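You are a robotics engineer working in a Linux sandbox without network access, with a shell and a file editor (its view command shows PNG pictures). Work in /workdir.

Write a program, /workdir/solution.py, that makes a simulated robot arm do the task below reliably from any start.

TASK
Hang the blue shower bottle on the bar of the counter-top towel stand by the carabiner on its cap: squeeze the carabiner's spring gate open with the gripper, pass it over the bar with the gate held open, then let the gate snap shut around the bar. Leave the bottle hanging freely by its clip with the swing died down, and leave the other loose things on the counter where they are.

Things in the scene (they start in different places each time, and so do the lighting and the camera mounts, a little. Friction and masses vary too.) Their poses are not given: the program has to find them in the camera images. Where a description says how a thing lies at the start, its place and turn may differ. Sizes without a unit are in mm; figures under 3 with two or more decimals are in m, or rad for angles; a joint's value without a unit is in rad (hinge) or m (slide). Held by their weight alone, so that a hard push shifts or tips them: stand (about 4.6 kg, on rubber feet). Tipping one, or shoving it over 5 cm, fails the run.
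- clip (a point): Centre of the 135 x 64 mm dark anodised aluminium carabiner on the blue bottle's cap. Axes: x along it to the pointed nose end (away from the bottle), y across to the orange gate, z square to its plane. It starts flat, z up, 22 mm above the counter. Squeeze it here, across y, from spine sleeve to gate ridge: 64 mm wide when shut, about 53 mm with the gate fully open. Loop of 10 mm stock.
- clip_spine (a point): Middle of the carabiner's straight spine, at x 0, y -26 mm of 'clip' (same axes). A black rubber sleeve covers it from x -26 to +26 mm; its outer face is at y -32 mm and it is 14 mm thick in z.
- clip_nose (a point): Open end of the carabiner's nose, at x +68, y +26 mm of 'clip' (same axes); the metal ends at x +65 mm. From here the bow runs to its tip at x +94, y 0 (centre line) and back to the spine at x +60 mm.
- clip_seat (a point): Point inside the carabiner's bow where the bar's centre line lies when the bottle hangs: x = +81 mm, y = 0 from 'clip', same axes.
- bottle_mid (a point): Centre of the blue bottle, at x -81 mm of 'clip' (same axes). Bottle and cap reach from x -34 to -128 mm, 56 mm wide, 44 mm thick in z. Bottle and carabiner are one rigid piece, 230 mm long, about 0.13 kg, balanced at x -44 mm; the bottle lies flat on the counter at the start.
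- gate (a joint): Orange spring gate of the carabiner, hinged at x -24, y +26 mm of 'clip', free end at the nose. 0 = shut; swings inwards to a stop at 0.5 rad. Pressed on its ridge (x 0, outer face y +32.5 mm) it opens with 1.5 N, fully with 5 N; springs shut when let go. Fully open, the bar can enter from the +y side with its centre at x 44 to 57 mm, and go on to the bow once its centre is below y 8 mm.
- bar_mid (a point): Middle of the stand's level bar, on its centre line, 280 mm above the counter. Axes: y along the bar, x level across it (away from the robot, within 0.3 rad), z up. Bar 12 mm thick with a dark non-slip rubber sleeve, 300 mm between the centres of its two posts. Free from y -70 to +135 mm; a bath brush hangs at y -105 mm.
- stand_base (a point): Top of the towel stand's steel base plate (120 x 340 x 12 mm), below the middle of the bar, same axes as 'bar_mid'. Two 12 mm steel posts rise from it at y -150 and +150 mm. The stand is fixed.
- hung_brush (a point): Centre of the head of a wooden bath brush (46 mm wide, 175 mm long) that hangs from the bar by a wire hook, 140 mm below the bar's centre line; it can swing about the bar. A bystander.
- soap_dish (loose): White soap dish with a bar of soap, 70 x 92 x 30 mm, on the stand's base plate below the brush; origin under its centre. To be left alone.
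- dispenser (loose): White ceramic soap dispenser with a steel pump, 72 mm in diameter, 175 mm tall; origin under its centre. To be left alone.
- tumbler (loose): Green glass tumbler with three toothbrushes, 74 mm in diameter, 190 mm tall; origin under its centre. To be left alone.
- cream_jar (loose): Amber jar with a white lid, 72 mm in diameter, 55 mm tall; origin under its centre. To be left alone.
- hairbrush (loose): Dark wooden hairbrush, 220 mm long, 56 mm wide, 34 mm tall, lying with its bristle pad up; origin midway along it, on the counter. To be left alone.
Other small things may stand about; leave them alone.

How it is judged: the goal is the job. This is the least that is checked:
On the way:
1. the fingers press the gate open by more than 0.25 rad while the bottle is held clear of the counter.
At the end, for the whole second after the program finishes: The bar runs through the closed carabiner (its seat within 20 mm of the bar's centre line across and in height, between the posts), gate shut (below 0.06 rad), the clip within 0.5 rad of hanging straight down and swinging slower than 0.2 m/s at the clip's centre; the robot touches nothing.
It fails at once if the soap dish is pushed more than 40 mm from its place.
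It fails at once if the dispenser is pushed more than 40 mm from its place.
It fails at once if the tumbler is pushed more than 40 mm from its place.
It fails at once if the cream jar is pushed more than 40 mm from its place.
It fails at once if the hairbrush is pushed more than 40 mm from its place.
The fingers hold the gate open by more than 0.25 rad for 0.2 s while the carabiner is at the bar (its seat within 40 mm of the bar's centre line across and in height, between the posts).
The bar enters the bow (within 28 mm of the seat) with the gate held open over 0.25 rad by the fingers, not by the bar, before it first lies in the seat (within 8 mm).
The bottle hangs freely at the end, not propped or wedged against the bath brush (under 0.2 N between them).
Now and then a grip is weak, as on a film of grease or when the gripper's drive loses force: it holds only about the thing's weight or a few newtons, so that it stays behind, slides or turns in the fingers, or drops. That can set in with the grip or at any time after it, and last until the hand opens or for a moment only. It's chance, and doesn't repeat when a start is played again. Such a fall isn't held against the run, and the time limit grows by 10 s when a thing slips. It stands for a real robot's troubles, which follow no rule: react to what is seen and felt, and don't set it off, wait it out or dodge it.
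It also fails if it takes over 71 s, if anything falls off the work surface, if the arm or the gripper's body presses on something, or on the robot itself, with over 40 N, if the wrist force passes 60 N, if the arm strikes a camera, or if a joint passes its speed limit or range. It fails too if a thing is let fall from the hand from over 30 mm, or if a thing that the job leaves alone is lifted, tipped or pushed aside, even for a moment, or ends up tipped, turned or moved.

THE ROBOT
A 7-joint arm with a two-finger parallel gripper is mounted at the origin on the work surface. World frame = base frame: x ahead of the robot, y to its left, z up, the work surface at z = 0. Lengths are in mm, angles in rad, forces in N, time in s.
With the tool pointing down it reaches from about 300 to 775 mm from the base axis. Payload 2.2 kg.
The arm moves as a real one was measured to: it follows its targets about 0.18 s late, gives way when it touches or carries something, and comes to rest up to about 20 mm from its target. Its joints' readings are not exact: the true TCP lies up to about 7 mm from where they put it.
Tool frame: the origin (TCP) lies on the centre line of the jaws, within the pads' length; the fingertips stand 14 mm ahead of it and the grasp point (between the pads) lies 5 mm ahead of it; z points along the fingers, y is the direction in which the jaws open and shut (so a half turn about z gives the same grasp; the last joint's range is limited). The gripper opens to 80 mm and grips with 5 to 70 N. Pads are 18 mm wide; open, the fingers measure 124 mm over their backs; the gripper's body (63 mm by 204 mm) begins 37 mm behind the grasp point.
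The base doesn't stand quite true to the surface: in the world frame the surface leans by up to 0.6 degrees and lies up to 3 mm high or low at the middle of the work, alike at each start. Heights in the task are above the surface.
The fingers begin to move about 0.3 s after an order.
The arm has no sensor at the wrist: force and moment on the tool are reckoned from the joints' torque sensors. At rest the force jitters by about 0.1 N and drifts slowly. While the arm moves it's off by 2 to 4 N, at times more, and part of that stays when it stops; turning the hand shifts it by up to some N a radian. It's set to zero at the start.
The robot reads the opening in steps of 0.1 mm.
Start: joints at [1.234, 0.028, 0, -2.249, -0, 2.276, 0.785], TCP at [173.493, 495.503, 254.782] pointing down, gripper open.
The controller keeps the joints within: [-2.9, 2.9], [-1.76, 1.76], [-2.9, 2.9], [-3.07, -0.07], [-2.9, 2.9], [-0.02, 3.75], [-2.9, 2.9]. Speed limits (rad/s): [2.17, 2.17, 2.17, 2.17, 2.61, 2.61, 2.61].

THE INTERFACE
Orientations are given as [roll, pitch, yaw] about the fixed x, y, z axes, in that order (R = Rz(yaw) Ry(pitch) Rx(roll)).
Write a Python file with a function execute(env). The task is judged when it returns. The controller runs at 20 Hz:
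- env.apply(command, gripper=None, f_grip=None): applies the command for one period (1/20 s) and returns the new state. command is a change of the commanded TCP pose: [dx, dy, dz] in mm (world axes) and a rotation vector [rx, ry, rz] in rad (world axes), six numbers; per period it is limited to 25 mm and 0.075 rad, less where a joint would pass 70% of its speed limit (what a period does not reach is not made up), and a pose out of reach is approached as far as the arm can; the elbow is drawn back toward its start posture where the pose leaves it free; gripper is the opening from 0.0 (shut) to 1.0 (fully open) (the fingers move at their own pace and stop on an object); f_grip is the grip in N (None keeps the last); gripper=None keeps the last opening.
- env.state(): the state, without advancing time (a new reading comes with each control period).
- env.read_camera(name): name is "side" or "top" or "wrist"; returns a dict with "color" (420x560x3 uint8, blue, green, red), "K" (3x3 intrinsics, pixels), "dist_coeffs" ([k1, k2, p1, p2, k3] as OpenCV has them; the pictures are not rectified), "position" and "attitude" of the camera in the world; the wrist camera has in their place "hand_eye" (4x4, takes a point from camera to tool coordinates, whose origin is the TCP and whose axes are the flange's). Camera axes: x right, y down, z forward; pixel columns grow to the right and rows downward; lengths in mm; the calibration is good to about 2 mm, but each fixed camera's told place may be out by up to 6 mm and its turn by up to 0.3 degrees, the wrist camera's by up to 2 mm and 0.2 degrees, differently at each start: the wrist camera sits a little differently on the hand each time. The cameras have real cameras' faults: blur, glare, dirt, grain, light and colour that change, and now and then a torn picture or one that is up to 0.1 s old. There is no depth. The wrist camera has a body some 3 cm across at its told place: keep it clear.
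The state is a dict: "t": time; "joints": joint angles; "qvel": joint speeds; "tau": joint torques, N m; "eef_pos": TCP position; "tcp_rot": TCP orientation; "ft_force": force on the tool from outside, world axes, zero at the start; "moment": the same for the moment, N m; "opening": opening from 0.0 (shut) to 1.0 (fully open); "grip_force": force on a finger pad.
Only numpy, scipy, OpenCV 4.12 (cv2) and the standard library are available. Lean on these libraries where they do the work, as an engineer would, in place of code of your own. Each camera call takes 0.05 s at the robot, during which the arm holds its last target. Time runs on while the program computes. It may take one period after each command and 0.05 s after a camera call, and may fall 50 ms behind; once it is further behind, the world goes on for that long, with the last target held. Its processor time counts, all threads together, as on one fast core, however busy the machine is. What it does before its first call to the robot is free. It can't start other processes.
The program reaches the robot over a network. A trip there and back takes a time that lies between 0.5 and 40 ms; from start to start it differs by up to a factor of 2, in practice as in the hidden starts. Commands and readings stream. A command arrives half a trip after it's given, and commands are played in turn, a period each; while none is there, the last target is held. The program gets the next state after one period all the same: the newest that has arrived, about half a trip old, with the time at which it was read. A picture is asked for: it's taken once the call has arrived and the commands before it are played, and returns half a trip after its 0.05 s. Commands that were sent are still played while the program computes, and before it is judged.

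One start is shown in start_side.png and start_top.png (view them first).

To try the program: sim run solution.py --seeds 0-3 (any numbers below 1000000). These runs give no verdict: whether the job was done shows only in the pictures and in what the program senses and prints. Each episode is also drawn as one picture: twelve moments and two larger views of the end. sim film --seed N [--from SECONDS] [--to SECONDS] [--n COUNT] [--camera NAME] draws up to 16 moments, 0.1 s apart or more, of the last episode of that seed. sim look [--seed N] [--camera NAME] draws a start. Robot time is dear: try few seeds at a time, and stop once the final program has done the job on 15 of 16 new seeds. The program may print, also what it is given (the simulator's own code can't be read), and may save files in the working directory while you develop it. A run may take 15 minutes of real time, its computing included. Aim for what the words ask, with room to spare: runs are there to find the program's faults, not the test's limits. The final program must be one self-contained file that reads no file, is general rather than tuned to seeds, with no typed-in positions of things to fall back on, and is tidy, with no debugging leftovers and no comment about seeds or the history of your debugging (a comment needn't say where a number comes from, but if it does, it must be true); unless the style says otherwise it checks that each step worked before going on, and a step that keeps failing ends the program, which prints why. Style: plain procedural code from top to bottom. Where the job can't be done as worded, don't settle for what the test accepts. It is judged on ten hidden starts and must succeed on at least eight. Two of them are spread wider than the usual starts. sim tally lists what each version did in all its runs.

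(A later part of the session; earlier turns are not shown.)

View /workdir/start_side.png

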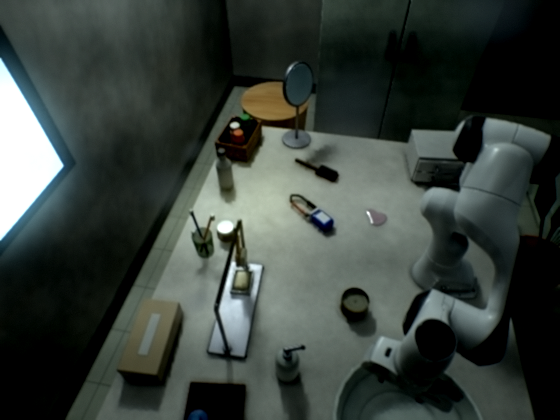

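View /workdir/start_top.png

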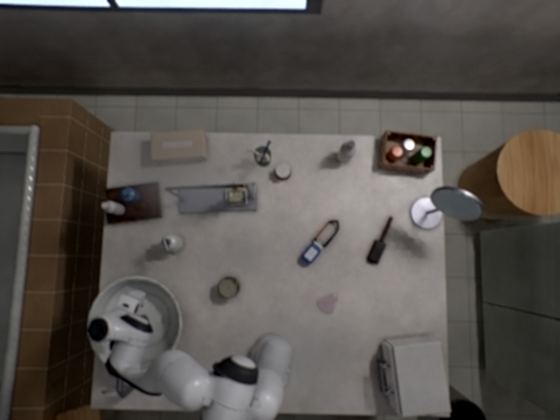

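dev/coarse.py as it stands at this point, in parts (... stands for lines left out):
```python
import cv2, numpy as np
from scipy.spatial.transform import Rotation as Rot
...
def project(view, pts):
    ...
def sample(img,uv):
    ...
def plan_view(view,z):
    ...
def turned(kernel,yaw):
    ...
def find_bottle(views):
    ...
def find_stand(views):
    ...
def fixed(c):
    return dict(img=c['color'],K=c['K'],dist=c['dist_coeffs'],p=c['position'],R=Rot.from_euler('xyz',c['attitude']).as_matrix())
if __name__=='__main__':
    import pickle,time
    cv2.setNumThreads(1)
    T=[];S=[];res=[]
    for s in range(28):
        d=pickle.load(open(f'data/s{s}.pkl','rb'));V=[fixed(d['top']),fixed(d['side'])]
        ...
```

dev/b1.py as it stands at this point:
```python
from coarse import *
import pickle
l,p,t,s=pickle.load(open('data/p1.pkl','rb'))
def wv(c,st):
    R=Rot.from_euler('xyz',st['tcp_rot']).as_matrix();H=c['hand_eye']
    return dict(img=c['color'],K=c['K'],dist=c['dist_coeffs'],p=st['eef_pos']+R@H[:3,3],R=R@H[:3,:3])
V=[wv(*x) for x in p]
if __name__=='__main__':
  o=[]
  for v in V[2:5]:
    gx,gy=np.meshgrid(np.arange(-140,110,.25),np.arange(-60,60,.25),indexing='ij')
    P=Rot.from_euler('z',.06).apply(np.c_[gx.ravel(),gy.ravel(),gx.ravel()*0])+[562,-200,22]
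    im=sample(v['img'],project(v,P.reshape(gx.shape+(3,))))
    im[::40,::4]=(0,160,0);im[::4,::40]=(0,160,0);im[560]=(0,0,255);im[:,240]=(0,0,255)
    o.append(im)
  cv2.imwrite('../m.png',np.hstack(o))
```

```bash
cd /workdir; cat > solution.py <<'E'
"""Hang the shower bottle on the towel stand's bar by its carabiner.

The fixed cameras give rough poses; the wrist camera measures the bar and the clip. The clip is
squeezed from above, turned nose up, led round the bar with the hand at an angle to it (so that
the hand misses the post), rolled upright about the bar, seated and let go.

Lengths are in mm, angles in rad. Poses are 4x4 matrices. The clip's frame here always has z up
as the clip lay; 'gate' is +1 if the gate is then on its +y side and -1 if it lies upside down.
'side' is +1 if the hand works from the bar's +y end and -1 if from the other.
"""
import cv2
import numpy as np
from scipy.ndimage import convolve1d, maximum_filter1d
from scipy.optimize import least_squares
from scipy.spatial.transform import Rotation as Rot

# The things. A rod is (one end, other end, radius).
BAR_HEIGHT = 280.0
CLIP_HEIGHT = 22.0
SEAT_X = 81.0
BOTTLE_MID_X = -81.0
SLEEVE_FACE = 32.0
CLIP_RODS = [((-18, -26, 0), (20, -26, 0), 7.0), ((32, -26, 0), (58, -26, 0), 5.0),
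             ((80, -17, 0), (89, -6, 0), 5.0), ((88, 6, 0), (73, 21, 0), 5.0),
             ((10, 26, 0), (58, 26, 0), 4.0), ((-15, 26, 0), (-9, 26, 0), 4.0)]
BAR_RODS = [((0, -135, 0), (0, 135, 0), 6.0)]
POST_RODS = [((0, y, -15), (0, y, -230), 6.0) for y in (-150, 150)]

# The arm: modified DH parameters (a, d, alpha) and the joint ranges that plans keep to.
DH = [(0, 333, 0), (0, 0, -np.pi / 2), (0, 316, np.pi / 2), (82.5, 0, np.pi / 2),
      (-82.5, 384, -np.pi / 2), (0, 0, np.pi / 2), (88, 0, np.pi / 2)]
TCP_OFFSET = 205.4
JOINT_MIN = np.array([-2.8, -1.65, -2.8, -2.97, -2.7, 0.1, -2.78])
JOINT_MAX = np.array([2.8, 1.65, 2.8, -0.6, 2.7, 3.6, 2.78])
PERIOD = 0.05
LAG_PERIODS = 5

# The job.
GRIP_FORCE = 45.0
HELD_WIDTH = (49.0, 56.0)        # jaw opening with the gate squeezed fully open
LEANS = (0.2, 0.1, 0.25, 0.0)    # leans of the hand toward the nose that suit the hanging
SKEW = 0.72                      # angle between the hand and the bar
THREAD_ROLL = 0.8                # the clip's angle from upright, about the bar, when threaded
HANG_Y = {1: -33.0, -1: 90.0}    # place on the bar for each side, clear of post and brush
CARRY_HEIGHT = 355.0
STAND_MARGIN = 20.0
ATTEMPTS = 5

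# Paths of the bar's centre in the clip's plane (x, y toward the gate).
PATH_GATE_AWAY = [(49, 120), (49, 48)]
PATH_GATE_NEAR = [(118, -110), (118, -5), (110, 25), (92, 46), (72, 55), (57, 49)]
PATH_ENTRY = [(49, 34), (49, 22), (53, 11), (63, 2)]

# Grid of the plan views of the counter: rows along x, columns along y.
CELL = 4.0
GRID_X = 100.0 + CELL * np.arange(220)
GRID_Y = -680.0 + CELL * np.arange(340)


# ---------------------------------------------------------------- poses

def pose(position=(0, 0, 0), rotation=None):
    matrix = np.eye(4)
    matrix[:3, 3] = position
    if rotation is not None:
        matrix[:3, :3] = rotation.as_matrix()
    return matrix


def turn(axis, angle):
    return pose(rotation=Rot.from_euler(axis, angle))


def transform(frame, points):
    return np.asarray(points, float) @ frame[:3, :3].T + frame[:3, 3]


def tcp_pose(state):
    return pose(state["eef_pos"], Rot.from_euler("xyz", state["tcp_rot"]))


def wrap(angle):
    return (angle + np.pi) % (2 * np.pi) - np.pi


def to_waypoint(frame, last_joint=0.785):
    """A tool pose as [x, y, z, spin, tilt x, tilt y], in which paths are straight lines.

    The spin is wound so that the last joint ends near last_joint, and so never runs through
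    that joint's stop on the way.
    """
    axis = np.cross([0, 0, -1], frame[:3, 2])
    tilt = axis / max(np.linalg.norm(axis), 1e-9) * np.arccos(np.clip(-frame[2, 2], -1, 1))
    across = Rot.from_rotvec(-tilt).apply(frame[:3, 0])
    near = np.arctan2(frame[1, 3], frame[0, 3]) + 0.785 - last_joint
    return np.r_[frame[:3, 3], near + wrap(np.arctan2(across[1], across[0]) - near), tilt[:2]]


def waypoint_rotation(waypoint):
    tilt = Rot.from_rotvec([waypoint[4], waypoint[5], 0])
    return tilt * Rot.from_euler("xz", [np.pi, waypoint[3]])


# ---------------------------------------------------------------- cameras

def take_view(robot, name):
    shot = robot["env"].read_camera(name)
    if name == "wrist":
        frame = tcp_pose(robot["env"].state()) @ shot["hand_eye"]
    else:
        frame = pose(shot["position"], Rot.from_euler("xyz", shot["attitude"]))
    return {"name": name, "image": shot["color"], "K": shot["K"], "dist": shot["dist_coeffs"],
            "frame": frame}


def project(view, points):
    """Pixels of world points, in an array of any shape. Far outside the picture the lens
    model is frozen, so that such points don't fold back into it."""
    local = (np.asarray(points, float) - view["frame"][:3, 3]) @ view["frame"][:3, :3]
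    x, y = np.moveaxis(local[..., :2] / np.maximum(local[..., 2:], 1.0), -1, 0)
    k1, k2, p1, p2, k3 = view["dist"]
    r2 = np.minimum(x * x + y * y, 1.0)
    gain = 1 + r2 * (k1 + r2 * (k2 + r2 * k3))
    bent = np.stack([x * gain + 2 * p1 * x * y + p2 * (r2 + 2 * x * x),
                     y * gain + 2 * p2 * x * y + p1 * (r2 + 2 * y * y)], -1)
    return bent * np.diag(view["K"])[:2] + view["K"][:2, 2]


def sample(image, pixels):
    return cv2.remap(image, pixels.astype(np.float32), None, cv2.INTER_LINEAR,
                     borderMode=cv2.BORDER_REPLICATE)


def plan_view(view, height):
    """The picture laid onto a level plane, as log colour relative to the surroundings."""
    x, y = np.meshgrid(GRID_X, GRID_Y, indexing="ij")
    image = sample(view["image"], project(view, np.dstack([x, y, np.full_like(x, height)])))
    return np.log((image + 8.0) / (cv2.medianBlur(image, 51) + 8.0)).astype(np.float32)


def find_stand(views):
    """Rough pose of the bar's middle, from the dark bar and the plate's edges, and a score."""
    layers = [(plan_view(v, BAR_HEIGHT).mean(2), plan_view(v, 12).mean(2)) for v in views]
    size = (len(GRID_Y), len(GRID_X))
    best = (0.0, None)
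    for yaw in np.arange(-0.6, 0.61, 0.03):
        warp = cv2.getRotationMatrix2D((size[0] / 2, size[1] / 2), -np.degrees(yaw), 1)
        total = 0
        for layer, weight in zip(layers, (1.0, 0.6)):
            high, low = [cv2.blur(cv2.warpAffine(a, warp, size), (3, 1)) for a in layer]
            line = np.minimum(np.roll(high, 3, 0), np.roll(high, -3, 0)) - high
            sides = np.minimum(abs(np.roll(low, 1, 0) - np.roll(low, -1, 0)), 0.25)
            ends = np.minimum(abs(np.roll(low, 1, 1) - np.roll(low, -1, 1)), 0.25)
            sides, ends = cv2.blur(sides, (85, 1)), cv2.blur(ends, (1, 29))
            score = (cv2.blur(np.clip(line, 0, 0.35), (75, 1))
                     + 0.5 * (np.roll(sides, 15, 0) + np.roll(sides, -15, 0))
                     + 0.35 * (np.roll(ends, 43, 1) + np.roll(ends, -43, 1)))
            total = total + weight * (score + cv2.dilate(score, np.ones((3, 5)))) / 2
        _, top, _, cell = cv2.minMaxLoc(total)
        if top > best[0]:
            column, row = cv2.invertAffineTransform(warp) @ [*cell, 1]
            place = (GRID_X[0] + CELL * row, GRID_Y[0] + CELL * column, BAR_HEIGHT)
            best = (top, pose(place) @ turn("z", yaw))
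    return best


def bottle_template(half):
    """Brightness and blueness of the lying bottle in a plan view, and where they count."""
    x, y = np.meshgrid(*2 * [CELL * np.arange(-half, half + 1)], indexing="ij")
    template = np.zeros(x.shape + (2,), np.float32)
    template[(x > -128) & (x < -48) & (abs(y) < 29)] = (-0.8, 1.0)
    template[(x > -116) & (x < -64) & (abs(y) < 17)] = 0
    loop = np.array([(-26, -28), (-26, 66), (0, 94), (26, 66), (26, -28)]) / CELL + half
    cv2.polylines(template, [np.int32(16 * loop)], False, (-0.8, -0.15), 2, shift=4)
    template = cv2.GaussianBlur(template, (0, 0), 1.0)
    mask = ((x > -140) & (x < 108) & (abs(y) < 44)).astype(np.float32)
    template[..., 0] -= mask * template[..., 0].sum() / mask.sum()
    return template / np.linalg.norm(template), mask


def find_bottle(views, near=None):
    """Rough pose of the lying clip (within 60 mm of near, if given), and a score up to 1."""
    half = 36
    template, mask = bottle_template(half)
    rows, columns = slice(0, None), slice(0, None)
    if near is not None:
        rows, columns = [slice(max(i - half - 15, 0), i + half + 16) for i in
                         (np.searchsorted(GRID_X, near[0, 3]), np.searchsorted(GRID_Y, near[1, 3]))]
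    features = []
    for view in views:
        plan = plan_view(view, CLIP_HEIGHT + 6)[rows, columns]
        both = np.dstack([np.clip(plan.mean(2), -1, 0.1), np.clip(plan[..., 0] - plan[..., 2], -1, 1)])
        both = cv2.GaussianBlur(both, (0, 0), 0.7)
        features.append((both, (both ** 2).sum(2), both[..., 0].copy()))
    best = (0.0, None)
    for yaw in np.arange(0, 2 * np.pi, np.pi / 18):
        warp = cv2.getRotationMatrix2D((half, half), np.degrees(yaw), 1)
        shape, area = [cv2.warpAffine(a, warp, mask.shape) for a in (template, mask)]
        total = 0
        for both, energy, brightness in features:
            spread = (cv2.matchTemplate(energy, area, cv2.TM_CCORR)
                      - cv2.matchTemplate(brightness, area, cv2.TM_CCORR) ** 2 / area.sum())
            score = cv2.matchTemplate(both, shape, cv2.TM_CCORR) / np.sqrt(np.maximum(spread, 0) + 2)
            total = total + (score + cv2.dilate(score, np.ones((5, 5)))) / (2 * len(features))
        _, top, _, (column, row) = cv2.minMaxLoc(total)
        if top > best[0]:
            place = (GRID_X[rows][row + half], GRID_Y[columns][column + half], CLIP_HEIGHT)
            best = (top, pose(place) @ turn("z", yaw))
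    return best


def free_room(top_view, clip):
    """Distance from each cell of the plan view to the nearest thing other than the bottle."""
    plan = cv2.GaussianBlur(plan_view(top_view, 20), (0, 0), 1.0)
    contrast = cv2.morphologyEx(plan, cv2.MORPH_GRADIENT, np.ones((3, 3))).max(2)
    x, y = np.meshgrid(GRID_X, GRID_Y, indexing="ij")
    local = transform(np.linalg.inv(clip), np.dstack([x, y, np.zeros_like(x)]))
    bottle = (abs(local[..., 0] + 15) < 140) & (abs(local[..., 1]) < 58)
    free = (contrast < max(0.07, 3 * np.median(contrast))) | bottle
    return CELL * cv2.distanceTransform(free.astype(np.uint8), cv2.DIST_L2, 3)


def rod_points(rods, spacing):
    """Points along the rods, with the direction and the radius at each."""
    rows = []
    for start, end, radius in rods:
        span = np.subtract(end, start)
        length = np.linalg.norm(span)
        rows += [np.r_[point, span / length, radius]
                 for point in np.linspace(start, end, int(length / spacing) + 1)]
    rows = np.array(rows)
    return rows[:, :3], rows[:, 3:6], rows[:, 6]


def find_rod_centres(view, frame, model, reach, dark):
    """Look across each model point, up to reach mm either way, for the rod's two edges.

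    Returns the model points that were found, their pixels, the directions searched along,
    and how many points lay in the picture.
    """
    local, directions, radii = model
    points = transform(frame, local)
    across = np.cross(directions @ frame[:3, :3].T, points - view["frame"][:3, 3])
    across /= np.linalg.norm(across, axis=1, keepdims=True)
    pixels = project(view, points)
    step = project(view, points + across) - pixels
    u, v = pixels.T
    fingers = (v > 318) & ((u < 125) | (u > 340))
    seen = (u > 12) & (u < 548) & (v > 12) & (v < 408) & ~fingers
    if not seen.any():
        return local[:0], pixels[:0], step[:0], 0
    local, pixels, step, radii = local[seen], pixels[seen], step[seen], radii[seen]

    pitch = 0.25
    offsets = np.arange(-reach - 10, reach + 10, pitch)
    image = cv2.GaussianBlur(np.sqrt(view["image"].min(2).astype(np.float32)), (0, 0), 1.0)
    profile = sample(image, pixels[:, None] + offsets[:, None] * step[:, None])
    slope = np.roll(profile, -2, 1) - np.roll(profile, 2, 1)
    falls, rises = (-slope, slope) if dark else (abs(slope), abs(slope))
    line = np.arange(len(local))[:, None]
    centres = np.flatnonzero(abs(offsets) <= reach)
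    half = np.round(radii / pitch).astype(int)[:, None]
    slack = np.arange(-5, 6)
    left = np.maximum(maximum_filter1d(falls, len(slack))[line, centres - half], 0)
    right = np.maximum(maximum_filter1d(rises, len(slack))[line, centres + half], 0)
    strength = np.sqrt(left * right)
    centre = centres[strength.argmax(1)][:, None]
    edges = []
    for response, index in ((falls, centre - half), (rises, centre + half)):
        peak = index + slack[response[line, index + slack].argmax(1)][:, None]
        window = np.clip(peak + np.arange(-3, 4), 0, len(offsets) - 1)
        weight = np.maximum(response[line, window], 1e-3) ** 2
        edges.append((weight * offsets[window]).sum(1) / weight.sum(1))
    found = strength.max(1) > 0.25
    pixels = pixels + step * ((edges[0] + edges[1]) / 2)[:, None]
    normals = step / np.linalg.norm(step, axis=1, keepdims=True)
    return local[found], pixels[found], normals[found], len(local)


def fit_rods(views, guess, models, spread, reaches):
    """Refine a pose so that its rods lie on those in the pictures.

    models holds (rod points, whether the rod is dark) pairs; spread is the uncertainty of the
    guess as a shift and a rotation vector. Returns the pose and, for each model and view, the
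    share of the points in the picture that fit.
    """
    def moved(change):
        return guess @ pose(change[:3], Rot.from_rotvec(change[3:]))

    def misses(change, matches):
        frame = moved(change)
        return [((project(view, transform(frame, local)) - pixels) * normals).sum(1)
                for view, local, pixels, normals, _ in matches]

    def residuals(change, matches):
        return np.concatenate(misses(change, matches) + [change / spread])

    change = np.zeros(6)
    for reach in reaches:
        matches = [(view, *find_rod_centres(view, moved(change), model, reach, dark))
                   for model, dark in models for view in views]
        change = least_squares(residuals, change, x_scale=spread, args=(matches,), loss="cauchy",
                               f_scale=max(reach / 4, 1.0), max_nfev=12).x
    shares = [(abs(miss) < 2.5).sum() / max(match[4], 10)
              for miss, match in zip(misses(change, matches), matches)]
    return moved(change), np.reshape(shares, (len(models), len(views)))


def fit_clip(views, guess, gate):
    rods = [(np.multiply(a, (1, gate, 1)), np.multiply(b, (1, gate, 1)), r) for a, b, r in CLIP_RODS]
    spread = np.array([10, 10, 8, 0.02, 0.03, 0.15])
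    clip, shares = fit_rods(views, guess, [(rod_points(rods, 3), True)], spread, (14, 6, 3))
    return clip, shares.min()


def gate_side(view, clip):
    """+1 if the orange gate is on the clip's +y side, else -1."""
    x, y = np.meshgrid(np.arange(-10, 55, 3.0), np.arange(10, 44, 2.0))
    redness = []
    for sign in (1, -1):
        points = transform(clip, np.dstack([x, sign * y, np.zeros_like(x)]))
        colour = sample(view["image"], project(view, points)).astype(float)
        redness.append(np.mean(colour[..., 2] - colour[..., 0]))
    return 1 if redness[0] > redness[1] else -1


def blue_patch(view):
    """Mask of the largest blue thing in the picture, its label included."""
    blue, green, red = cv2.split(cv2.blur(view["image"], (5, 5)).astype(np.float32))
    mask = ((blue > 1.25 * red + 10) & (blue > 1.12 * green + 5)).astype(np.uint8)
    outlines, _ = cv2.findContours(mask, cv2.RETR_EXTERNAL, cv2.CHAIN_APPROX_SIMPLE)
    patch = np.zeros_like(mask)
    if outlines:
        cv2.fillConvexPoly(patch, max(map(cv2.convexHull, outlines), key=cv2.contourArea), 1)
    return patch


# ---------------------------------------------------------------- reach and clearance

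def link_frames(joints):
    """Frames of the seven links, then of the tool."""
    frame, frames = np.eye(4), []
    for (a, d, alpha), angle in zip(DH, joints):
        ca, sa, c, s = np.cos(alpha), np.sin(alpha), np.cos(angle), np.sin(angle)
        frame = frame @ [[c, -s, 0, a], [s * ca, c * ca, -sa, -sa * d],
                         [s * sa, c * sa, ca, ca * d], [0, 0, 0, 1]]
        frames.append(frame)
    c = np.sqrt(0.5)
    return frames + [frame @ [[c, c, 0, 0], [-c, c, 0, 0], [0, 0, 1, TCP_OFFSET], [0, 0, 0, 1]]]


def solve_joints(target):
    """Joints for a roughly downward tool pose with the elbow upright; None if out of range."""
    bearing = np.arctan2(target[1, 3], target[0, 3])
    joints = np.array([bearing, 0.4, 0, -2.1, 0, 2.4, wrap(bearing + 0.785 - to_waypoint(target)[3])])
    for _ in range(15):
        frames = np.array(link_frames(joints))
        tool, axes = frames[-1], frames[:7, :3, 2]
        error = np.r_[(target[:3, 3] - tool[:3, 3]) / 1000,
                      Rot.from_matrix(target[:3, :3] @ tool[:3, :3].T).as_rotvec()]
        if np.linalg.norm(error) < 2e-3:
            joints[6] = wrap(joints[6])
            return joints if np.all((joints > JOINT_MIN) & (joints < JOINT_MAX)) else None
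        jacobian = np.hstack([np.cross(axes, tool[:3, 3] - frames[:7, :3, 3]) / 1000, axes]).T
        jacobian[:, 2] = 0
        step = jacobian.T @ np.linalg.solve(jacobian @ jacobian.T + 1e-4 * np.eye(6), error)
        joints += step * min(1, 0.5 / abs(step).max())
    return None


def stand_clearance(joints, stand):
    """Least distance from the hand, the wrist and the forearm to the bar and the posts."""
    rods = [((0, -150, 0), (0, 150, 0), 6)] + [((0, y, 0), (0, y, -270), 6) for y in (-150, 150)]
    points = transform(stand, rod_points(rods, 10)[0])
    frames = link_frames(joints)
    boxes = [(7, (-32, -103, -98), (32, 103, -32), 0),       # gripper body
             (7, (-10, -62, -32), (10, 62, 14), 0),          # fingers
             (7, (40, 15, -80), (81, 15, -80), 20),          # camera
             (7, (-27, 0, -137), (27, 92, -103), 0),         # lug of the last link
             (7, (0, 0, -250), (0, 0, -110), 46),            # wrist
             (5, (0, 0, 0), (88, 0, 0), 50),
             (4, (0, 0, 0), (0, 85, 0), 50),                 # forearm
             (4, (0, 75, -130), (0, 75, 0), 38),
             (4, (0, 0, -400), (0, 0, -200), 62)]
    gaps = []
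    for link, low, high, rounding in boxes:
        local = transform(np.linalg.inv(frames[link]), points)
        gaps.append(np.linalg.norm(local - np.clip(local, low, high), axis=1).min() - rounding)
    return min(gaps) - 6


def grasp_pose(clip, grasp, back=0.0):
    """Tool pose for a grasp (lean, half turns), drawn back along the fingers."""
    lean, half_turns = grasp
    return clip @ turn("y", np.pi + lean) @ turn("z", np.pi * half_turns) @ pose((0, 0, -5 - back))


def check_grasp(clip, grasp, stand):
    """Clearance to the stand on the way in to a grasp, and the last joint's angle there."""
    gaps = []
    for back in (170, 80, 0):
        joints = solve_joints(grasp_pose(clip, grasp, back))
        if joints is None:
            return -np.inf, 0.0
        gaps.append(stand_clearance(joints, stand))
    return min(gaps), joints[6]


def choose_grasp(clip, stand):
    """A grasp that suits the hanging if there is one, else one to move the bottle with.

    Returns the grasp, the last joint's angle and whether it suits the hanging.
    """
    for lean in LEANS:
        gap, last_joint = check_grasp(clip, (lean, 0), stand)
        if gap > STAND_MARGIN:
            return (lean, 0), last_joint, True
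    options = []
    for lean in (0.0, 0.2, -0.15, -0.27, 0.4, 0.6):
        for half_turns in (0, 1):
            gap, last_joint = check_grasp(clip, (lean, half_turns), stand)
            if gap > STAND_MARGIN:
                return (lean, half_turns), last_joint, False
            options.append((gap, (lean, half_turns), last_joint))
    gap, grasp, last_joint = max(options)
    if gap < 3:
        raise RuntimeError("the bottle lies where the hand can't get at it")
    return grasp, last_joint, False


def choose_spot(room, clip, grasp, stand):
    """A free place where this grasp can lay the bottle and a hanging grasp can take it.

    Returns the clip's pose there and the last joint's angle.
    """
    x, y, yaw = [a.ravel() for a in np.meshgrid(np.arange(360, 660, 20.0), np.arange(-360, 361, 20.0),
                                                np.arange(0, 2 * np.pi, np.pi / 8))]
    footprint = [(d, 0) for d in (-105, -70, -35, 0, 35, 70)] + [(0, d) for d in (-75, -40, 40, 75)]
    gap = np.full(len(x), 85.0)
    for along, across in footprint:
        rows = np.searchsorted(GRID_X, x + along * np.cos(yaw) - across * np.sin(yaw))
        columns = np.searchsorted(GRID_Y, y + along * np.sin(yaw) + across * np.cos(yaw))
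        gap = np.minimum(gap, room[rows, columns])
    turned = abs(wrap(yaw - np.arctan2(clip[1, 0], clip[0, 0])))
    merit = gap - 0.05 * np.hypot(x - clip[0, 3], y - clip[1, 3]) - 4 * turned
    last_joint = np.arctan2(y, x) + 0.785 - np.pi - yaw
    usable = (abs(wrap(last_joint)) < 2.2) & (abs(wrap(last_joint + np.pi * grasp[1])) < 2.4)
    order = [i for i in np.argsort(-merit) if usable[i] and gap[i] > 45]
    for i in order[:600:4]:
        spot = pose((x[i], y[i], CLIP_HEIGHT)) @ turn("z", yaw[i])
        if check_grasp(spot, (LEANS[0], 0), stand)[0] > 2 * STAND_MARGIN:
            clearance, angle = check_grasp(spot, grasp, stand)
            if clearance > 1.5 * STAND_MARGIN:
                return spot, angle
    raise RuntimeError("found no free place to lay the bottle for a better grasp")


# ---------------------------------------------------------------- motion

def start_robot(env):
    state = env.state()
    here = to_waypoint(tcp_pose(state), state["joints"][6])
    return {"env": env, "state": state, "path": [here] * LAG_PERIODS, "force": np.zeros(3)}


def jaw_width(robot):
    return 80.0 * robot["state"]["opening"]


def grip_is_sound(robot):
    return HELD_WIDTH[0] < jaw_width(robot) < HELD_WIDTH[1]


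def advance(robot, waypoint, gripper=None, trim=True):
    """One period toward a waypoint. Returns how far the TCP is from where it should be by now.

    The arm stops short of its targets, so what it lacks is added to them bit by bit.
    """
    path, here = robot["path"], tcp_pose(robot["state"])
    due, last = path[-LAG_PERIODS], path[-1]
    shift = due[:3] - here[:3, 3]
    twist = (waypoint_rotation(due) * Rot.from_matrix(here[:3, :3]).inv()).as_rotvec()
    command = np.r_[waypoint[:3] - last[:3],
                    (waypoint_rotation(waypoint) * waypoint_rotation(last).inv()).as_rotvec()]
    if trim:
        command += np.r_[0.07 * shift + 0.2 * np.tanh(shift), 0.1 * twist]
    robot["state"] = robot["env"].apply(command, gripper=gripper, f_grip=GRIP_FORCE)
    robot["force"] += 0.4 * (robot["state"]["ft_force"] - robot["force"])
    robot["path"] = path[1:] + [waypoint]
    return np.linalg.norm(shift)


def hold(robot, seconds, gripper=None, trim=True):
    for _ in range(round(seconds / PERIOD)):
        advance(robot, robot["path"][-1], gripper, trim)


def settle(robot, tolerance, seconds=1.5):
    """Wait for the TCP to rest within tolerance of its waypoint; returns the distance left."""
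    calm = 0
    for count in range(round(seconds / PERIOD)):
        before = robot["state"]["eef_pos"]
        error = advance(robot, robot["path"][-1])
        slow = np.linalg.norm(robot["state"]["eef_pos"] - before) < 0.3
        calm = calm + 1 if error < tolerance and slow and count >= LAG_PERIODS else 0
        if calm == 2:
            break
    return error


def move(robot, waypoints, speed, turn_rate=1.0, force_limit=25.0, holding=False):
    """Follow straight lines through the waypoints, with rounded corners.

    Stops early and returns "blocked" if the force changes by more than force_limit, or "grip"
    if the grip gives way while holding; else returns None.
    """
    points = np.array([robot["path"][-1], *waypoints])
    legs = np.diff(points, axis=0)
    durations = np.maximum(np.linalg.norm(legs[:, :3], axis=1) / speed,
                           np.linalg.norm(legs[:, 3:] * [0.8, 1.3, 1.3], axis=1) / turn_rate)
    times = np.r_[0, np.cumsum(durations + 1e-6)]
    window = np.hanning(13 if speed > 100 else 7)
    margin = PERIOD * (len(window) // 2 - 1)
    ticks = np.arange(PERIOD - margin, times[-1] + margin + PERIOD, PERIOD)
    line = np.column_stack([np.interp(ticks, times, column) for column in points.T])
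    force_before = robot["force"].copy()
    for waypoint in convolve1d(line, window / window.sum(), axis=0, mode="nearest"):
        advance(robot, waypoint)
        if np.linalg.norm(robot["force"] - force_before) > force_limit:
            advance(robot, robot["path"][0], trim=False)
            return "blocked"
        if holding and not grip_is_sound(robot):
            return "grip"
    return None


def route(start, goal, stand):
    """Waypoints from start to goal: up, round the robot's side of the stand, and down."""
    highs = [np.r_[w[:2], max(w[2], CARRY_HEIGHT), w[3:]] for w in (start, goal)]
    bearings = [np.arctan2(w[1], w[0]) for w in highs]
    radii = [np.hypot(w[0], w[1]) for w in highs]
    inner = max(np.hypot(*stand[:2, 3]) - 150, 370)
    waypoints = [highs[0]]
    if np.linalg.norm(highs[1][:2] - highs[0][:2]) > 250:
        for share in (0.25, 0.5, 0.75):
            point = (1 - share) * highs[0] + share * highs[1]
            bearing = np.interp(share, (0, 1), bearings)
            radius = max(min(np.interp(share, (0, 1), radii), inner), 340)
            point[:2] = radius * np.cos(bearing), radius * np.sin(bearing)
            waypoints.append(point)
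    return waypoints + [highs[1], goal]


def travel(robot, goal, stand, holding=False):
    """Move through free space; returns "grip" if the grip gives way on the way."""
    outcome = move(robot, route(robot["path"][-1], goal, stand), 330, holding=holding)
    if outcome == "blocked":
        raise RuntimeError("the arm ran into something on its way")
    return outcome


# ---------------------------------------------------------------- at the stand

def choose_side(stand):
    """The end of the bar to work from: the one that keeps the wrist within its range."""
    bearing = np.arctan2(stand[1, 3], stand[0, 3]) - np.arctan2(stand[1, 0], stand[0, 0])
    return 1 if bearing > -0.15 else -1


def hand_attitude(stand, side, roll, pitch=0.0):
    """The hand lying on its side with the camera beneath, at an angle to the bar."""
    level = turn("z", np.arctan2(stand[1, 0], stand[0, 0]))
    return level @ turn("y", roll) @ turn("z", side * (SKEW - np.pi / 2)) @ turn("y", np.pi / 2 + pitch)


def before_stand(stand, side, across, along, height):
    """Waypoint in the threading attitude, placed in the stand's frame."""
    frame = hand_attitude(stand, side, THREAD_ROLL)
    frame[:3, 3] = transform(stand, (across, side * along, height))
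    return to_waypoint(frame)


def bar_at(stand, side, grip, x, y, roll=THREAD_ROLL, pitch=0.0):
    """Waypoint at which the bar crosses the held clip's plane at x, y (y toward the gate)."""
    frame = hand_attitude(stand, side, roll, pitch)
    crossing = transform(frame @ grip["clip"], (x, grip["gate"] * y, 0))
    frame[:3, 3] = transform(stand, (0, HANG_Y[side], 0)) - crossing
    return to_waypoint(frame)


def survey_bar(robot, stand, side):
    """Measure the bar with the hand held as for threading, so that the arm's errors cancel."""
    models = [(rod_points(BAR_RODS, 5), True), (rod_points(POST_RODS, 8), False)]
    spread = np.array([8, 6, 8, 0.01, 0.01, 0.04])
    stops = [(-120, 50, 130), (-130, 50, 55), (-120, 50, -15)]
    for _ in range(2):
        travel(robot, before_stand(stand, side, *stops[0]), stand)
        views = []
        for stop in stops:
            if views and move(robot, [before_stand(stand, side, *stop)], 200):
                raise RuntimeError("the arm ran into something in front of the stand")
            settle(robot, 10)
            views.append(take_view(robot, "wrist"))
        fitted, shares = fit_rods(views, stand, models, spread, (24, 10, 4))
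        if np.sort(shares[0])[1] > 0.4:
            return fitted
        stops = [(across + 20, along - 30, height + 25) for across, along, height in stops]
    raise RuntimeError("the wrist camera can't make out the bar")


# ---------------------------------------------------------------- at the bottle

def locate_bottle(robot, stand):
    """Rough pose of a bottle that was lost, seen with the arm out of the cameras' way."""
    for bearing in (0.0, 1.0, -1.0):
        parked = pose((330 * np.cos(bearing), 330 * np.sin(bearing), 420))
        travel(robot, to_waypoint(parked @ turn("z", bearing + 1.5) @ turn("x", np.pi)), stand)
        hold(robot, 0.3)
        score, clip = find_bottle([take_view(robot, "top"), take_view(robot, "side")])
        if score > 0.4:
            return clip
    raise RuntimeError("can't find the bottle lying on the counter")


def measure_clip(robot, clip, grasp, last_joint, stand):
    """Come down toward the clip, measuring it from two heights. Returns its pose and gate side."""
    above = to_waypoint(grasp_pose(clip, grasp, 170), last_joint)
    if np.linalg.norm((above - robot["path"][-1]) * [1, 1, 0, 100, 100, 100]) < 90:
        move(robot, [above], 200)
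    else:
        travel(robot, above, stand)
    settle(robot, 10)
    views = [take_view(robot, "wrist")]
    score, clip = find_bottle(views, near=clip)
    if score < 0.35:
        return None, None
    gate = gate_side(views[0], clip)
    closer, share = fit_clip(views, clip, gate)
    if share < 0.5 or move(robot, [to_waypoint(grasp_pose(closer, grasp, 85), last_joint)], 150):
        return None, None
    settle(robot, 4)
    views.append(take_view(robot, "wrist"))
    clip, share = fit_clip(views, closer, gate)
    return (clip, gate) if share > 0.5 else (None, None)


def squeeze(robot, clip, gate, grasp, last_joint):
    """Close the jaws on spine and gate. Returns what is known of the grip, or None."""
    near, target = [to_waypoint(grasp_pose(clip, grasp, back), last_joint) for back in (30, 0)]
    move(robot, [near], 100)
    settle(robot, 2.0)
    if move(robot, [target], 45, force_limit=12) or settle(robot, 1.5) > 4:
        return None
    in_hand = np.linalg.inv(tcp_pose(robot["state"])) @ clip
    hold(robot, 0.9, gripper=0.0, trim=False)
    if not grip_is_sound(robot):
        return None
    # The pad on the sleeve squares the clip up and sets its place across the jaws.
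    square = np.linalg.inv(grasp_pose(np.eye(4), (0.0, grasp[1])))[:3, :3]
    along = square.T @ in_hand[:3, 0]
    lean = np.arctan2(along[2], along[0])
    held = pose((in_hand[0, 3], 0, in_hand[2, 3]), Rot.from_matrix(square)) @ turn("y", -lean)
    held = held @ pose((0, gate * (SLEEVE_FACE - jaw_width(robot) / 2), 0))
    return {"clip": held, "gate": gate, "lean": lean, "grasp": grasp,
            "patch": blue_patch(take_view(robot, "wrist"))}


def still_held(robot, grip):
    """Whether the gate is squeezed open and the bottle is where it was in the wrist picture."""
    if not grip_is_sound(robot):
        return False
    for _ in range(2):
        patch = blue_patch(take_view(robot, "wrist"))
        if np.count_nonzero(patch != grip["patch"]) <= 0.06 * grip["patch"].sum() + 500:
            return True
    return False


def let_go(robot):
    hold(robot, 0.75, gripper=1.0, trim=False)


def lay_down(robot, spot, grasp, last_joint, stand):
    """Lay the bottle on the counter and draw back. Returns False if it was lost before that."""
    above, low, target = [to_waypoint(grasp_pose(spot, grasp, back), last_joint) for back in (170, 60, 1)]
    if np.linalg.norm((low - robot["path"][-1]) * [1, 1, 0, 100, 100, 100]) > 90:
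        travel(robot, above, stand)
    kept = jaw_width(robot) > 5
    if kept:
        move(robot, [low], 100, force_limit=12)
        move(robot, [target], 50, force_limit=10)
        hold(robot, 0.3)
    let_go(robot)
    move(robot, [above], 200)
    return kept


# ---------------------------------------------------------------- hanging

def thread(robot, stand, side, grip):
    """Lead the open clip round the bar. Returns whether the bar is in it; if not, backs out."""
    approach = PATH_GATE_AWAY if side * grip["gate"] > 0 else PATH_GATE_NEAR
    waypoints = [bar_at(stand, side, grip, *point) for point in approach + PATH_ENTRY]
    mouth = len(approach)
    sound = not move(robot, waypoints[:1], 200, holding=True)
    sound = sound and settle(robot, 4) < 8 and still_held(robot, grip)
    if not sound:
        return False
    sound = not move(robot, waypoints[1:mouth], 55, force_limit=12, holding=True)
    sound = sound and settle(robot, 1.5) < 4 and still_held(robot, grip)
    sound = sound and not move(robot, waypoints[mouth:], 28, force_limit=12, holding=True)
    distances = [np.linalg.norm(w[:3] - robot["state"]["eef_pos"]) for w in waypoints]
    reached = int(np.argmin(distances))
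    if sound or reached >= len(waypoints) - 2:
        return True
    move(robot, waypoints[:max(reached, 1)][::-1], 50)
    return False


def seat_and_release(robot, stand, side, grip):
    """Roll the clip upright about the bar, lower it into its seat, let go and draw back."""
    lean = max(grip["lean"], 0.0)
    roll = max(0.32 - 1.2 * lean, 0.05)     # keeps the wrist above the things on the counter
    path = [bar_at(stand, side, grip, 63 + 5 * s, 2 - s, THREAD_ROLL + s * (roll - THREAD_ROLL), s * lean)
            for s in np.linspace(0, 1, 9)]
    path.append(bar_at(stand, side, grip, SEAT_X - 1, 0, roll, lean))
    if not move(robot, path, 30, turn_rate=0.5, force_limit=15, holding=True):
        settle(robot, 1.5, seconds=0.7)
    let_go(robot)
    here = robot["path"][-1]
    backward = -waypoint_rotation(here).apply([0, 0, 1]) * [1, 1, 0]
    backward /= np.linalg.norm(backward)
    clear = here + np.r_[38 * backward, 0, 0, 0]
    away = clear + np.r_[25 * backward - 65 * stand[:3, 0], 0, 0, 0]
    if move(robot, [clear], 45, force_limit=15) or move(robot, [away], 100, force_limit=15):
        raise RuntimeError("the hand caught on something while drawing back")


def hangs_still(robot, stand, side):
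    """Whether the bottle is seen under the bar; if it is, waits for its swing to die down."""
    middle = transform(stand, (0, HANG_Y[side], BOTTLE_MID_X - SEAT_X))
    settle(robot, 10)
    track = []
    for _ in range(40):
        view = take_view(robot, "wrist")
        rows, columns = np.nonzero(blue_patch(view))
        if len(rows) > 2000:
            track.append((columns.mean(), rows.mean()))
        if len(track) >= 6 and np.ptp(track[-6:], axis=0).max() < 6:
            break
        hold(robot, 0.1, trim=False)
    return len(track) >= 6 and np.linalg.norm(np.mean(track[-6:], 0) - project(view, middle)) < 90


# ---------------------------------------------------------------- the job

def hang_bottle(robot):
    for _ in range(3):
        views = [take_view(robot, "top"), take_view(robot, "side")]
        stand_score, stand = find_stand(views)
        bottle_score, clip = find_bottle(views)
        if stand_score > 0.4 and bottle_score > 0.35:
            break
    else:
        raise RuntimeError("can't find the stand and the bottle in the fixed cameras")
    room = free_room(views[0], clip)
    side = choose_side(stand)
    stand = survey_bar(robot, stand, side)

    for _ in range(ATTEMPTS):
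        if clip is None:
            clip = locate_bottle(robot, stand)
        grasp, last_joint, suits_hanging = choose_grasp(clip, stand)
        clip, gate = measure_clip(robot, clip, grasp, last_joint, stand)
        if clip is None:
            print("the wrist camera can't make out the clip; looking for it again")
            continue
        if not suits_hanging:
            spot, spot_joint = choose_spot(room, clip, grasp, stand)

        grip = squeeze(robot, clip, gate, grasp, last_joint)
        if grip is None:
            print("the grip didn't open the gate; taking it again")
            let_go(robot)
            continue
        lifted = to_waypoint(grasp_pose(clip, grasp, 40), last_joint)
        held = not move(robot, [lifted], 80, holding=True)
        hold(robot, 0.2)
        held = held and still_held(robot, grip)

        if held and not suits_hanging:
            print("laying the bottle elsewhere for a better grasp")
            clip = spot if lay_down(robot, spot, grasp, spot_joint, stand) else None
            continue

        front = before_stand(stand, side, -150, side * HANG_Y[side], 75)
        if held:
            held = not travel(robot, front, stand, holding=True)
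        if held and thread(robot, stand, side, grip):
            seat_and_release(robot, stand, side, grip)
            if hangs_still(robot, stand, side):
                print("the bottle hangs on the bar")
                return
            print("the bottle is not on the bar; looking for it")
            clip = None
        elif jaw_width(robot) < 5:
            print("the bottle slipped out; looking for it")
            let_go(robot)
            clip = None
        else:
            print("the bottle moved in the grip or didn't go on; laying it down to start again")
            clip = clip if lay_down(robot, clip, grasp, last_joint, stand) else None
    raise RuntimeError(f"the bottle is not hung after {ATTEMPTS} attempts")


def execute(env):
    cv2.setNumThreads(1)
    try:
        hang_bottle(start_robot(env))
    except RuntimeError as reason:
        print("stopped:", reason)
E
cat > dev/t1.py <<'E'
import sys,pickle,time;sys.path.insert(0,'/workdir')
from solution import *
np.set_printoptions(precision=2,suppress=True,linewidth=170)
cv2.setNumThreads(1)
def fixed(c): return dict(image=c['color'],K=c['K'],dist=c['dist_coeffs'],frame=pose(c['position'],Rot.from_euler('xyz',c['attitude'])))
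def wv(c,st): return dict(image=c['color'],K=c['K'],dist=c['dist_coeffs'],frame=tcp_pose(st)@c['hand_eye'])
def show(T): return np.r_[T[:3,3],Rot.from_matrix(T[:3,:3]).as_euler('xyz')]
if __name__=='__main__':
    res=[];ims=[]
    for s in range(28):
        d=pickle.load(open(f'data/s{s}.pkl','rb'));V=[fixed(d['top']),fixed(d['side'])]
        t0=time.time();b,clip=find_bottle(V);t1=time.time();a,st=find_stand(V);t2=time.time()
        room=free_room(V[0],clip);g=choose_grasp(clip,st);t3=time.time()
        sp=choose_spot(room,clip,g[0],st);t4=time.time()
        print(s,round(b,2),show(clip)[[0,1,5]],round(a,2),show(st)[[0,1,5]],choose_side(st),g[0],round(g[1],2),g[2],show(sp[0])[[0,1,5]],np.array([t1-t0,t2-t1,t3-t2,t4-t3]))
        res.append((clip,st))
        im=sample(V[0]['image'],project(V[0],np.dstack([*np.meshgrid(GRID_X,GRID_Y,indexing='ij'),np.full(room.shape,20)])));im[room==0]=(0,0,200)
        P=transform(sp[0],[(-128,-28,0),(-128,28,0),(99,28,0),(99,-28,0)]);cv2.polylines(im,[np.int32(np.c_[(P[:,1]-GRID_Y[0])/4,(P[:,0]-GRID_X[0])/4])],True,(0,255,0))
        ims.append(im[::-1,::-1])
    pickle.dump(res,open('data/res2.pkl','wb'));ims+=[im*0]*2
    cv2.imwrite('../m.png',np.vstack([np.hstack(ims[i:i+5]) for i in range(0,30,5)]))
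    l,p,t,s=pickle.load(open('data/p1.pkl','rb'));V=[wv(*x) for x in p]
    clip,st=res[0]
    for vs in([V[1]],[V[2]],[V[3]],V[2:4]):
        t0=time.time();sc,c=find_bottle(vs[:1],near=clip);t1=time.time();c2,sh=fit_clip(vs,c,1);print(sc,show(c),gate_side(vs[0],c),show(c2),sh,t1-t0,time.time()-t1)
    models = [(rod_points(BAR_RODS, 5), True), (rod_points(POST_RODS, 8), False)]
    t0=time.time();f,sh=fit_rods(V[5:8],st,models,np.array([8, 6, 8, 0.01, 0.01, 0.04]),(24,10,4));print(show(st),show(f),sh,time.time()-t0)
    o=[]
    for v in V[5:8]:
        im=v['image'].copy()
        for P in list(models[0][0][0])+list(models[1][0][0])+[(x,y,z) for x in(-23,23) for y in(-105,-80) for z in(-105,-175)]:
            u=project(v,transform(f,P))
            if abs(u).max()<2000:cv2.circle(im,tuple(np.int32(u+.5)),2,(0,0,255) if P[1]!=-80 else (0,200,0),-1)
        o.append(im)
    cv2.imwrite('../m2.png',np.hstack(o))
E
cd dev; python3 t1.py
```

View /workdir/m.png

View /workdir/m2.png

```text
0 0.56 [ 384.   -212.      3.14] 0.69 [597.4  135.    -0.21] 1 (0.2, 0) -0.81 True [ 360.   -140.     -1.96] [1.91 0.28 0.04 0.03]
1 0.61 [612.   280.     2.44] 0.98 [ 401.66 -188.84    0.36] -1 (0.2, 0) 2.23 True [560.   260.     2.36] [1.89 0.29 0.03 0.02]
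2 0.52 [ 624.   -148.     -0.87] 1.02 [569.89 197.75  -0.15] 1 (0.2, 0) -1.85 True [ 360.   -120.     -1.96] [1.91 0.29 0.03 0.02]
3 0.57 [452.   188.    -1.57] 0.99 [ 555.4  -155.44    0.15] -1 (0.2, 0) -1.06 True [560.   180.    -1.96] [1.9  0.28 0.03 0.02]
4 0.39 [ 532.   -240.      2.27] 0.98 [592.28 238.87  -0.15] 1 (0.2, 0) 1.6 True [ 620.   -280.      2.36] [1.93 0.29 0.03 0.02]
5 0.53 [ 456.   -104.     -2.09] 0.97 [515.56 263.26  -0.09] 1 (0.2, 0) -1.19 True [ 400.   -140.     -1.96] [1.9  0.29 0.03 0.02]
6 0.64 [584.   232.     1.05] 0.93 [ 466.38 -163.28    0.09] -1 (0.0, 1) 0.12 False [500.   240.     2.36] [1.89 0.28 0.04 0.02]
7 0.56 [624.  136.   -0.7] 1.03 [459.58 -71.31  -0.06] 1 (0.2, 0) -1.64 True [620.   280.    -0.39] [1.91 0.29 0.03 0.02]
8 0.52 [ 528.   -148.      2.27] 0.96 [452.75 345.24   0.27] 1 (0.2, 0) 1.91 True [ 420.   -200.      2.36] [1.9  0.29 0.03 0.03]
9 0.54 [636.    84.    -2.44] 0.84 [466.51 -49.39   0.27] -1 (0.1, 0) 0.11 True [620.   220.    -2.36] [1.92 0.28 0.04 0.02]
10 0.57 [ 444.   -340.     -2.09] 0.93 [540.87 140.91  -0.12] 1 (0.2, 0) -1.31 True [ 380.   -240.     -2.36] [1.9  0.28 0.03 0.02]
11 0.43 [ 332.   -316.     -2.62] 0.66 [474.57 288.37  -0.18] 1 (0.2, 0) -1.23 True [380.   -40.    -2.75] [1.9  0.3  0.05 0.04]
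12 0.55 [ 556.   -268.     -1.75] 0.89 [563.04 291.34  -0.12] 1 (0.2, 0) -1.35 True [ 580.   -300.     -1.96] [1.94 0.27 0.03 0.02]
13 0.6 [600.   144.     0.87] 0.73 [ 456.6  -245.61   -0.03] -1 (0.0, 1) 0.15 False [520. 160.   0.] [1.9  0.28 0.04 0.02]
14 0.56 [528.   228.    -1.75] 0.78 [619.95 675.53   0.15] 1 (0.2, 0) -0.68 True [620.   260.    -1.18] [1.89 0.28 0.03 0.02]
15 0.54 [ 440.   -272.     -2.27] 0.91 [524.64 161.36  -0.18] 1 (0.2, 0) -1.17 True [ 440.   -240.     -2.36] [1.89 0.28 0.03 0.02]
16 0.56 [456.   296.     2.97] 0.83 [ 640. -144.    0.] -1 (0.2, 0) 2.1 True [400.   -20.    -2.36] [1.88 0.28 0.03 0.04]
17 0.58 [ 520.   -160.      0.35] 1.01 [532.04 133.27   0.21] 1 (0.0, 1) 0.14 False [ 620.   -340.      1.57] [1.88 0.28 0.04 0.02]
18 0.7 [592.   276.     1.22] 0.92 [ 572. -160.    0.] -1 (0.0, 1) -0.0 False [520.   260.     2.36] [1.87 0.28 0.04 0.02]
19 0.52 [536.   336.     2.44] 0.94 [ 505.97 -254.01   -0.18] -1 (0.2, 0) 2.41 True [560.   100.     2.36] [1.9  0.28 0.03 0.02]
20 0.61 [604.   68.   -1.4] 0.79 [ 467.53 -234.36    0.12] -1 (0.2, 0) -1.19 True [600.    60.    -2.36] [1.88 0.27 0.03 0.02]
21 0.52 [ 520.   -176.     -2.27] 0.87 [512.58 246.87  -0.15] 1 (0.2, 0) -0.93 True [ 520.   -160.     -2.36] [1.88 0.28 0.03 0.02]
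22 0.6 [564.    48.     2.97] 0.94 [ 456.5  -222.29    0.21] -1 (0.2, 0) 1.35 True [500.   120.     3.14] [1.89 0.28 0.03 0.02]
23 0.6 [ 476.   -252.     -0.52] 0.9 [641.08 186.99  -0.15] 1 (0.2, 0) -2.33 True [ 500.   -260.     -0.79] [1.9  0.28 0.03 0.02]
24 0.57 [480.   240.    -2.27] 0.89 [ 468.12 -271.56    0.09] -1 (0.2, 0) -0.13 True [480.   240.    -2.36] [1.91 0.27 0.03 0.02]
25 0.51 [ 516.   -360.     -2.44] 0.92 [484. 156.   0.] 1 (0.2, 0) -0.88 True [ 380.   -160.     -2.75] [1.9  0.27 0.03 0.02]
26 0.55 [588.   -76.     1.22] 0.84 [494.44 202.99   0.24] 1 (-0.27, 1) -1.11 False [ 540.   -140.      1.57] [1.9  0.28 0.11 0.03]
27 0.61 [576. 132.   0.] 0.75 [ 600. -212.    0.] -1 (0.2, 0) -2.19 True [560.   140.    -0.79] [1.92 0.28 0.03 0.02]
0.4414370059967041 [ 348.   -152.     22.      0.      0.      2.27] -1 [ 348.   -152.     22.      0.      0.      2.27] 0.0 0.6657521724700928 0.007102251052856445
0.48930883407592773 [ 392.   -208.     22.      0.      0.      2.97] 1 [ 392.   -208.     22.      0.      0.      2.97] 0.0 0.5893888473510742 0.006509065628051758
0.5108302235603333 [ 392.   -204.     22.      0.      0.      2.97] 1 [ 392.   -204.     22.      0.      0.      2.97] 0.0 0.591933012008667 0.0058743953704833984
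0.48930883407592773 [ 392.   -208.     22.      0.      0.      2.97] 1 [ 392.   -208.     22.      0.      0.      2.97] 0.0 0.5853419303894043 0.008136749267578125
[597.4  135.   280.     0.     0.    -0.21] [613.48 129.86 295.51   0.05   0.02  -0.27] [[0.92 1.   1.  ]
 [0.88 0.71 0.91]] 0.24260473251342773
```

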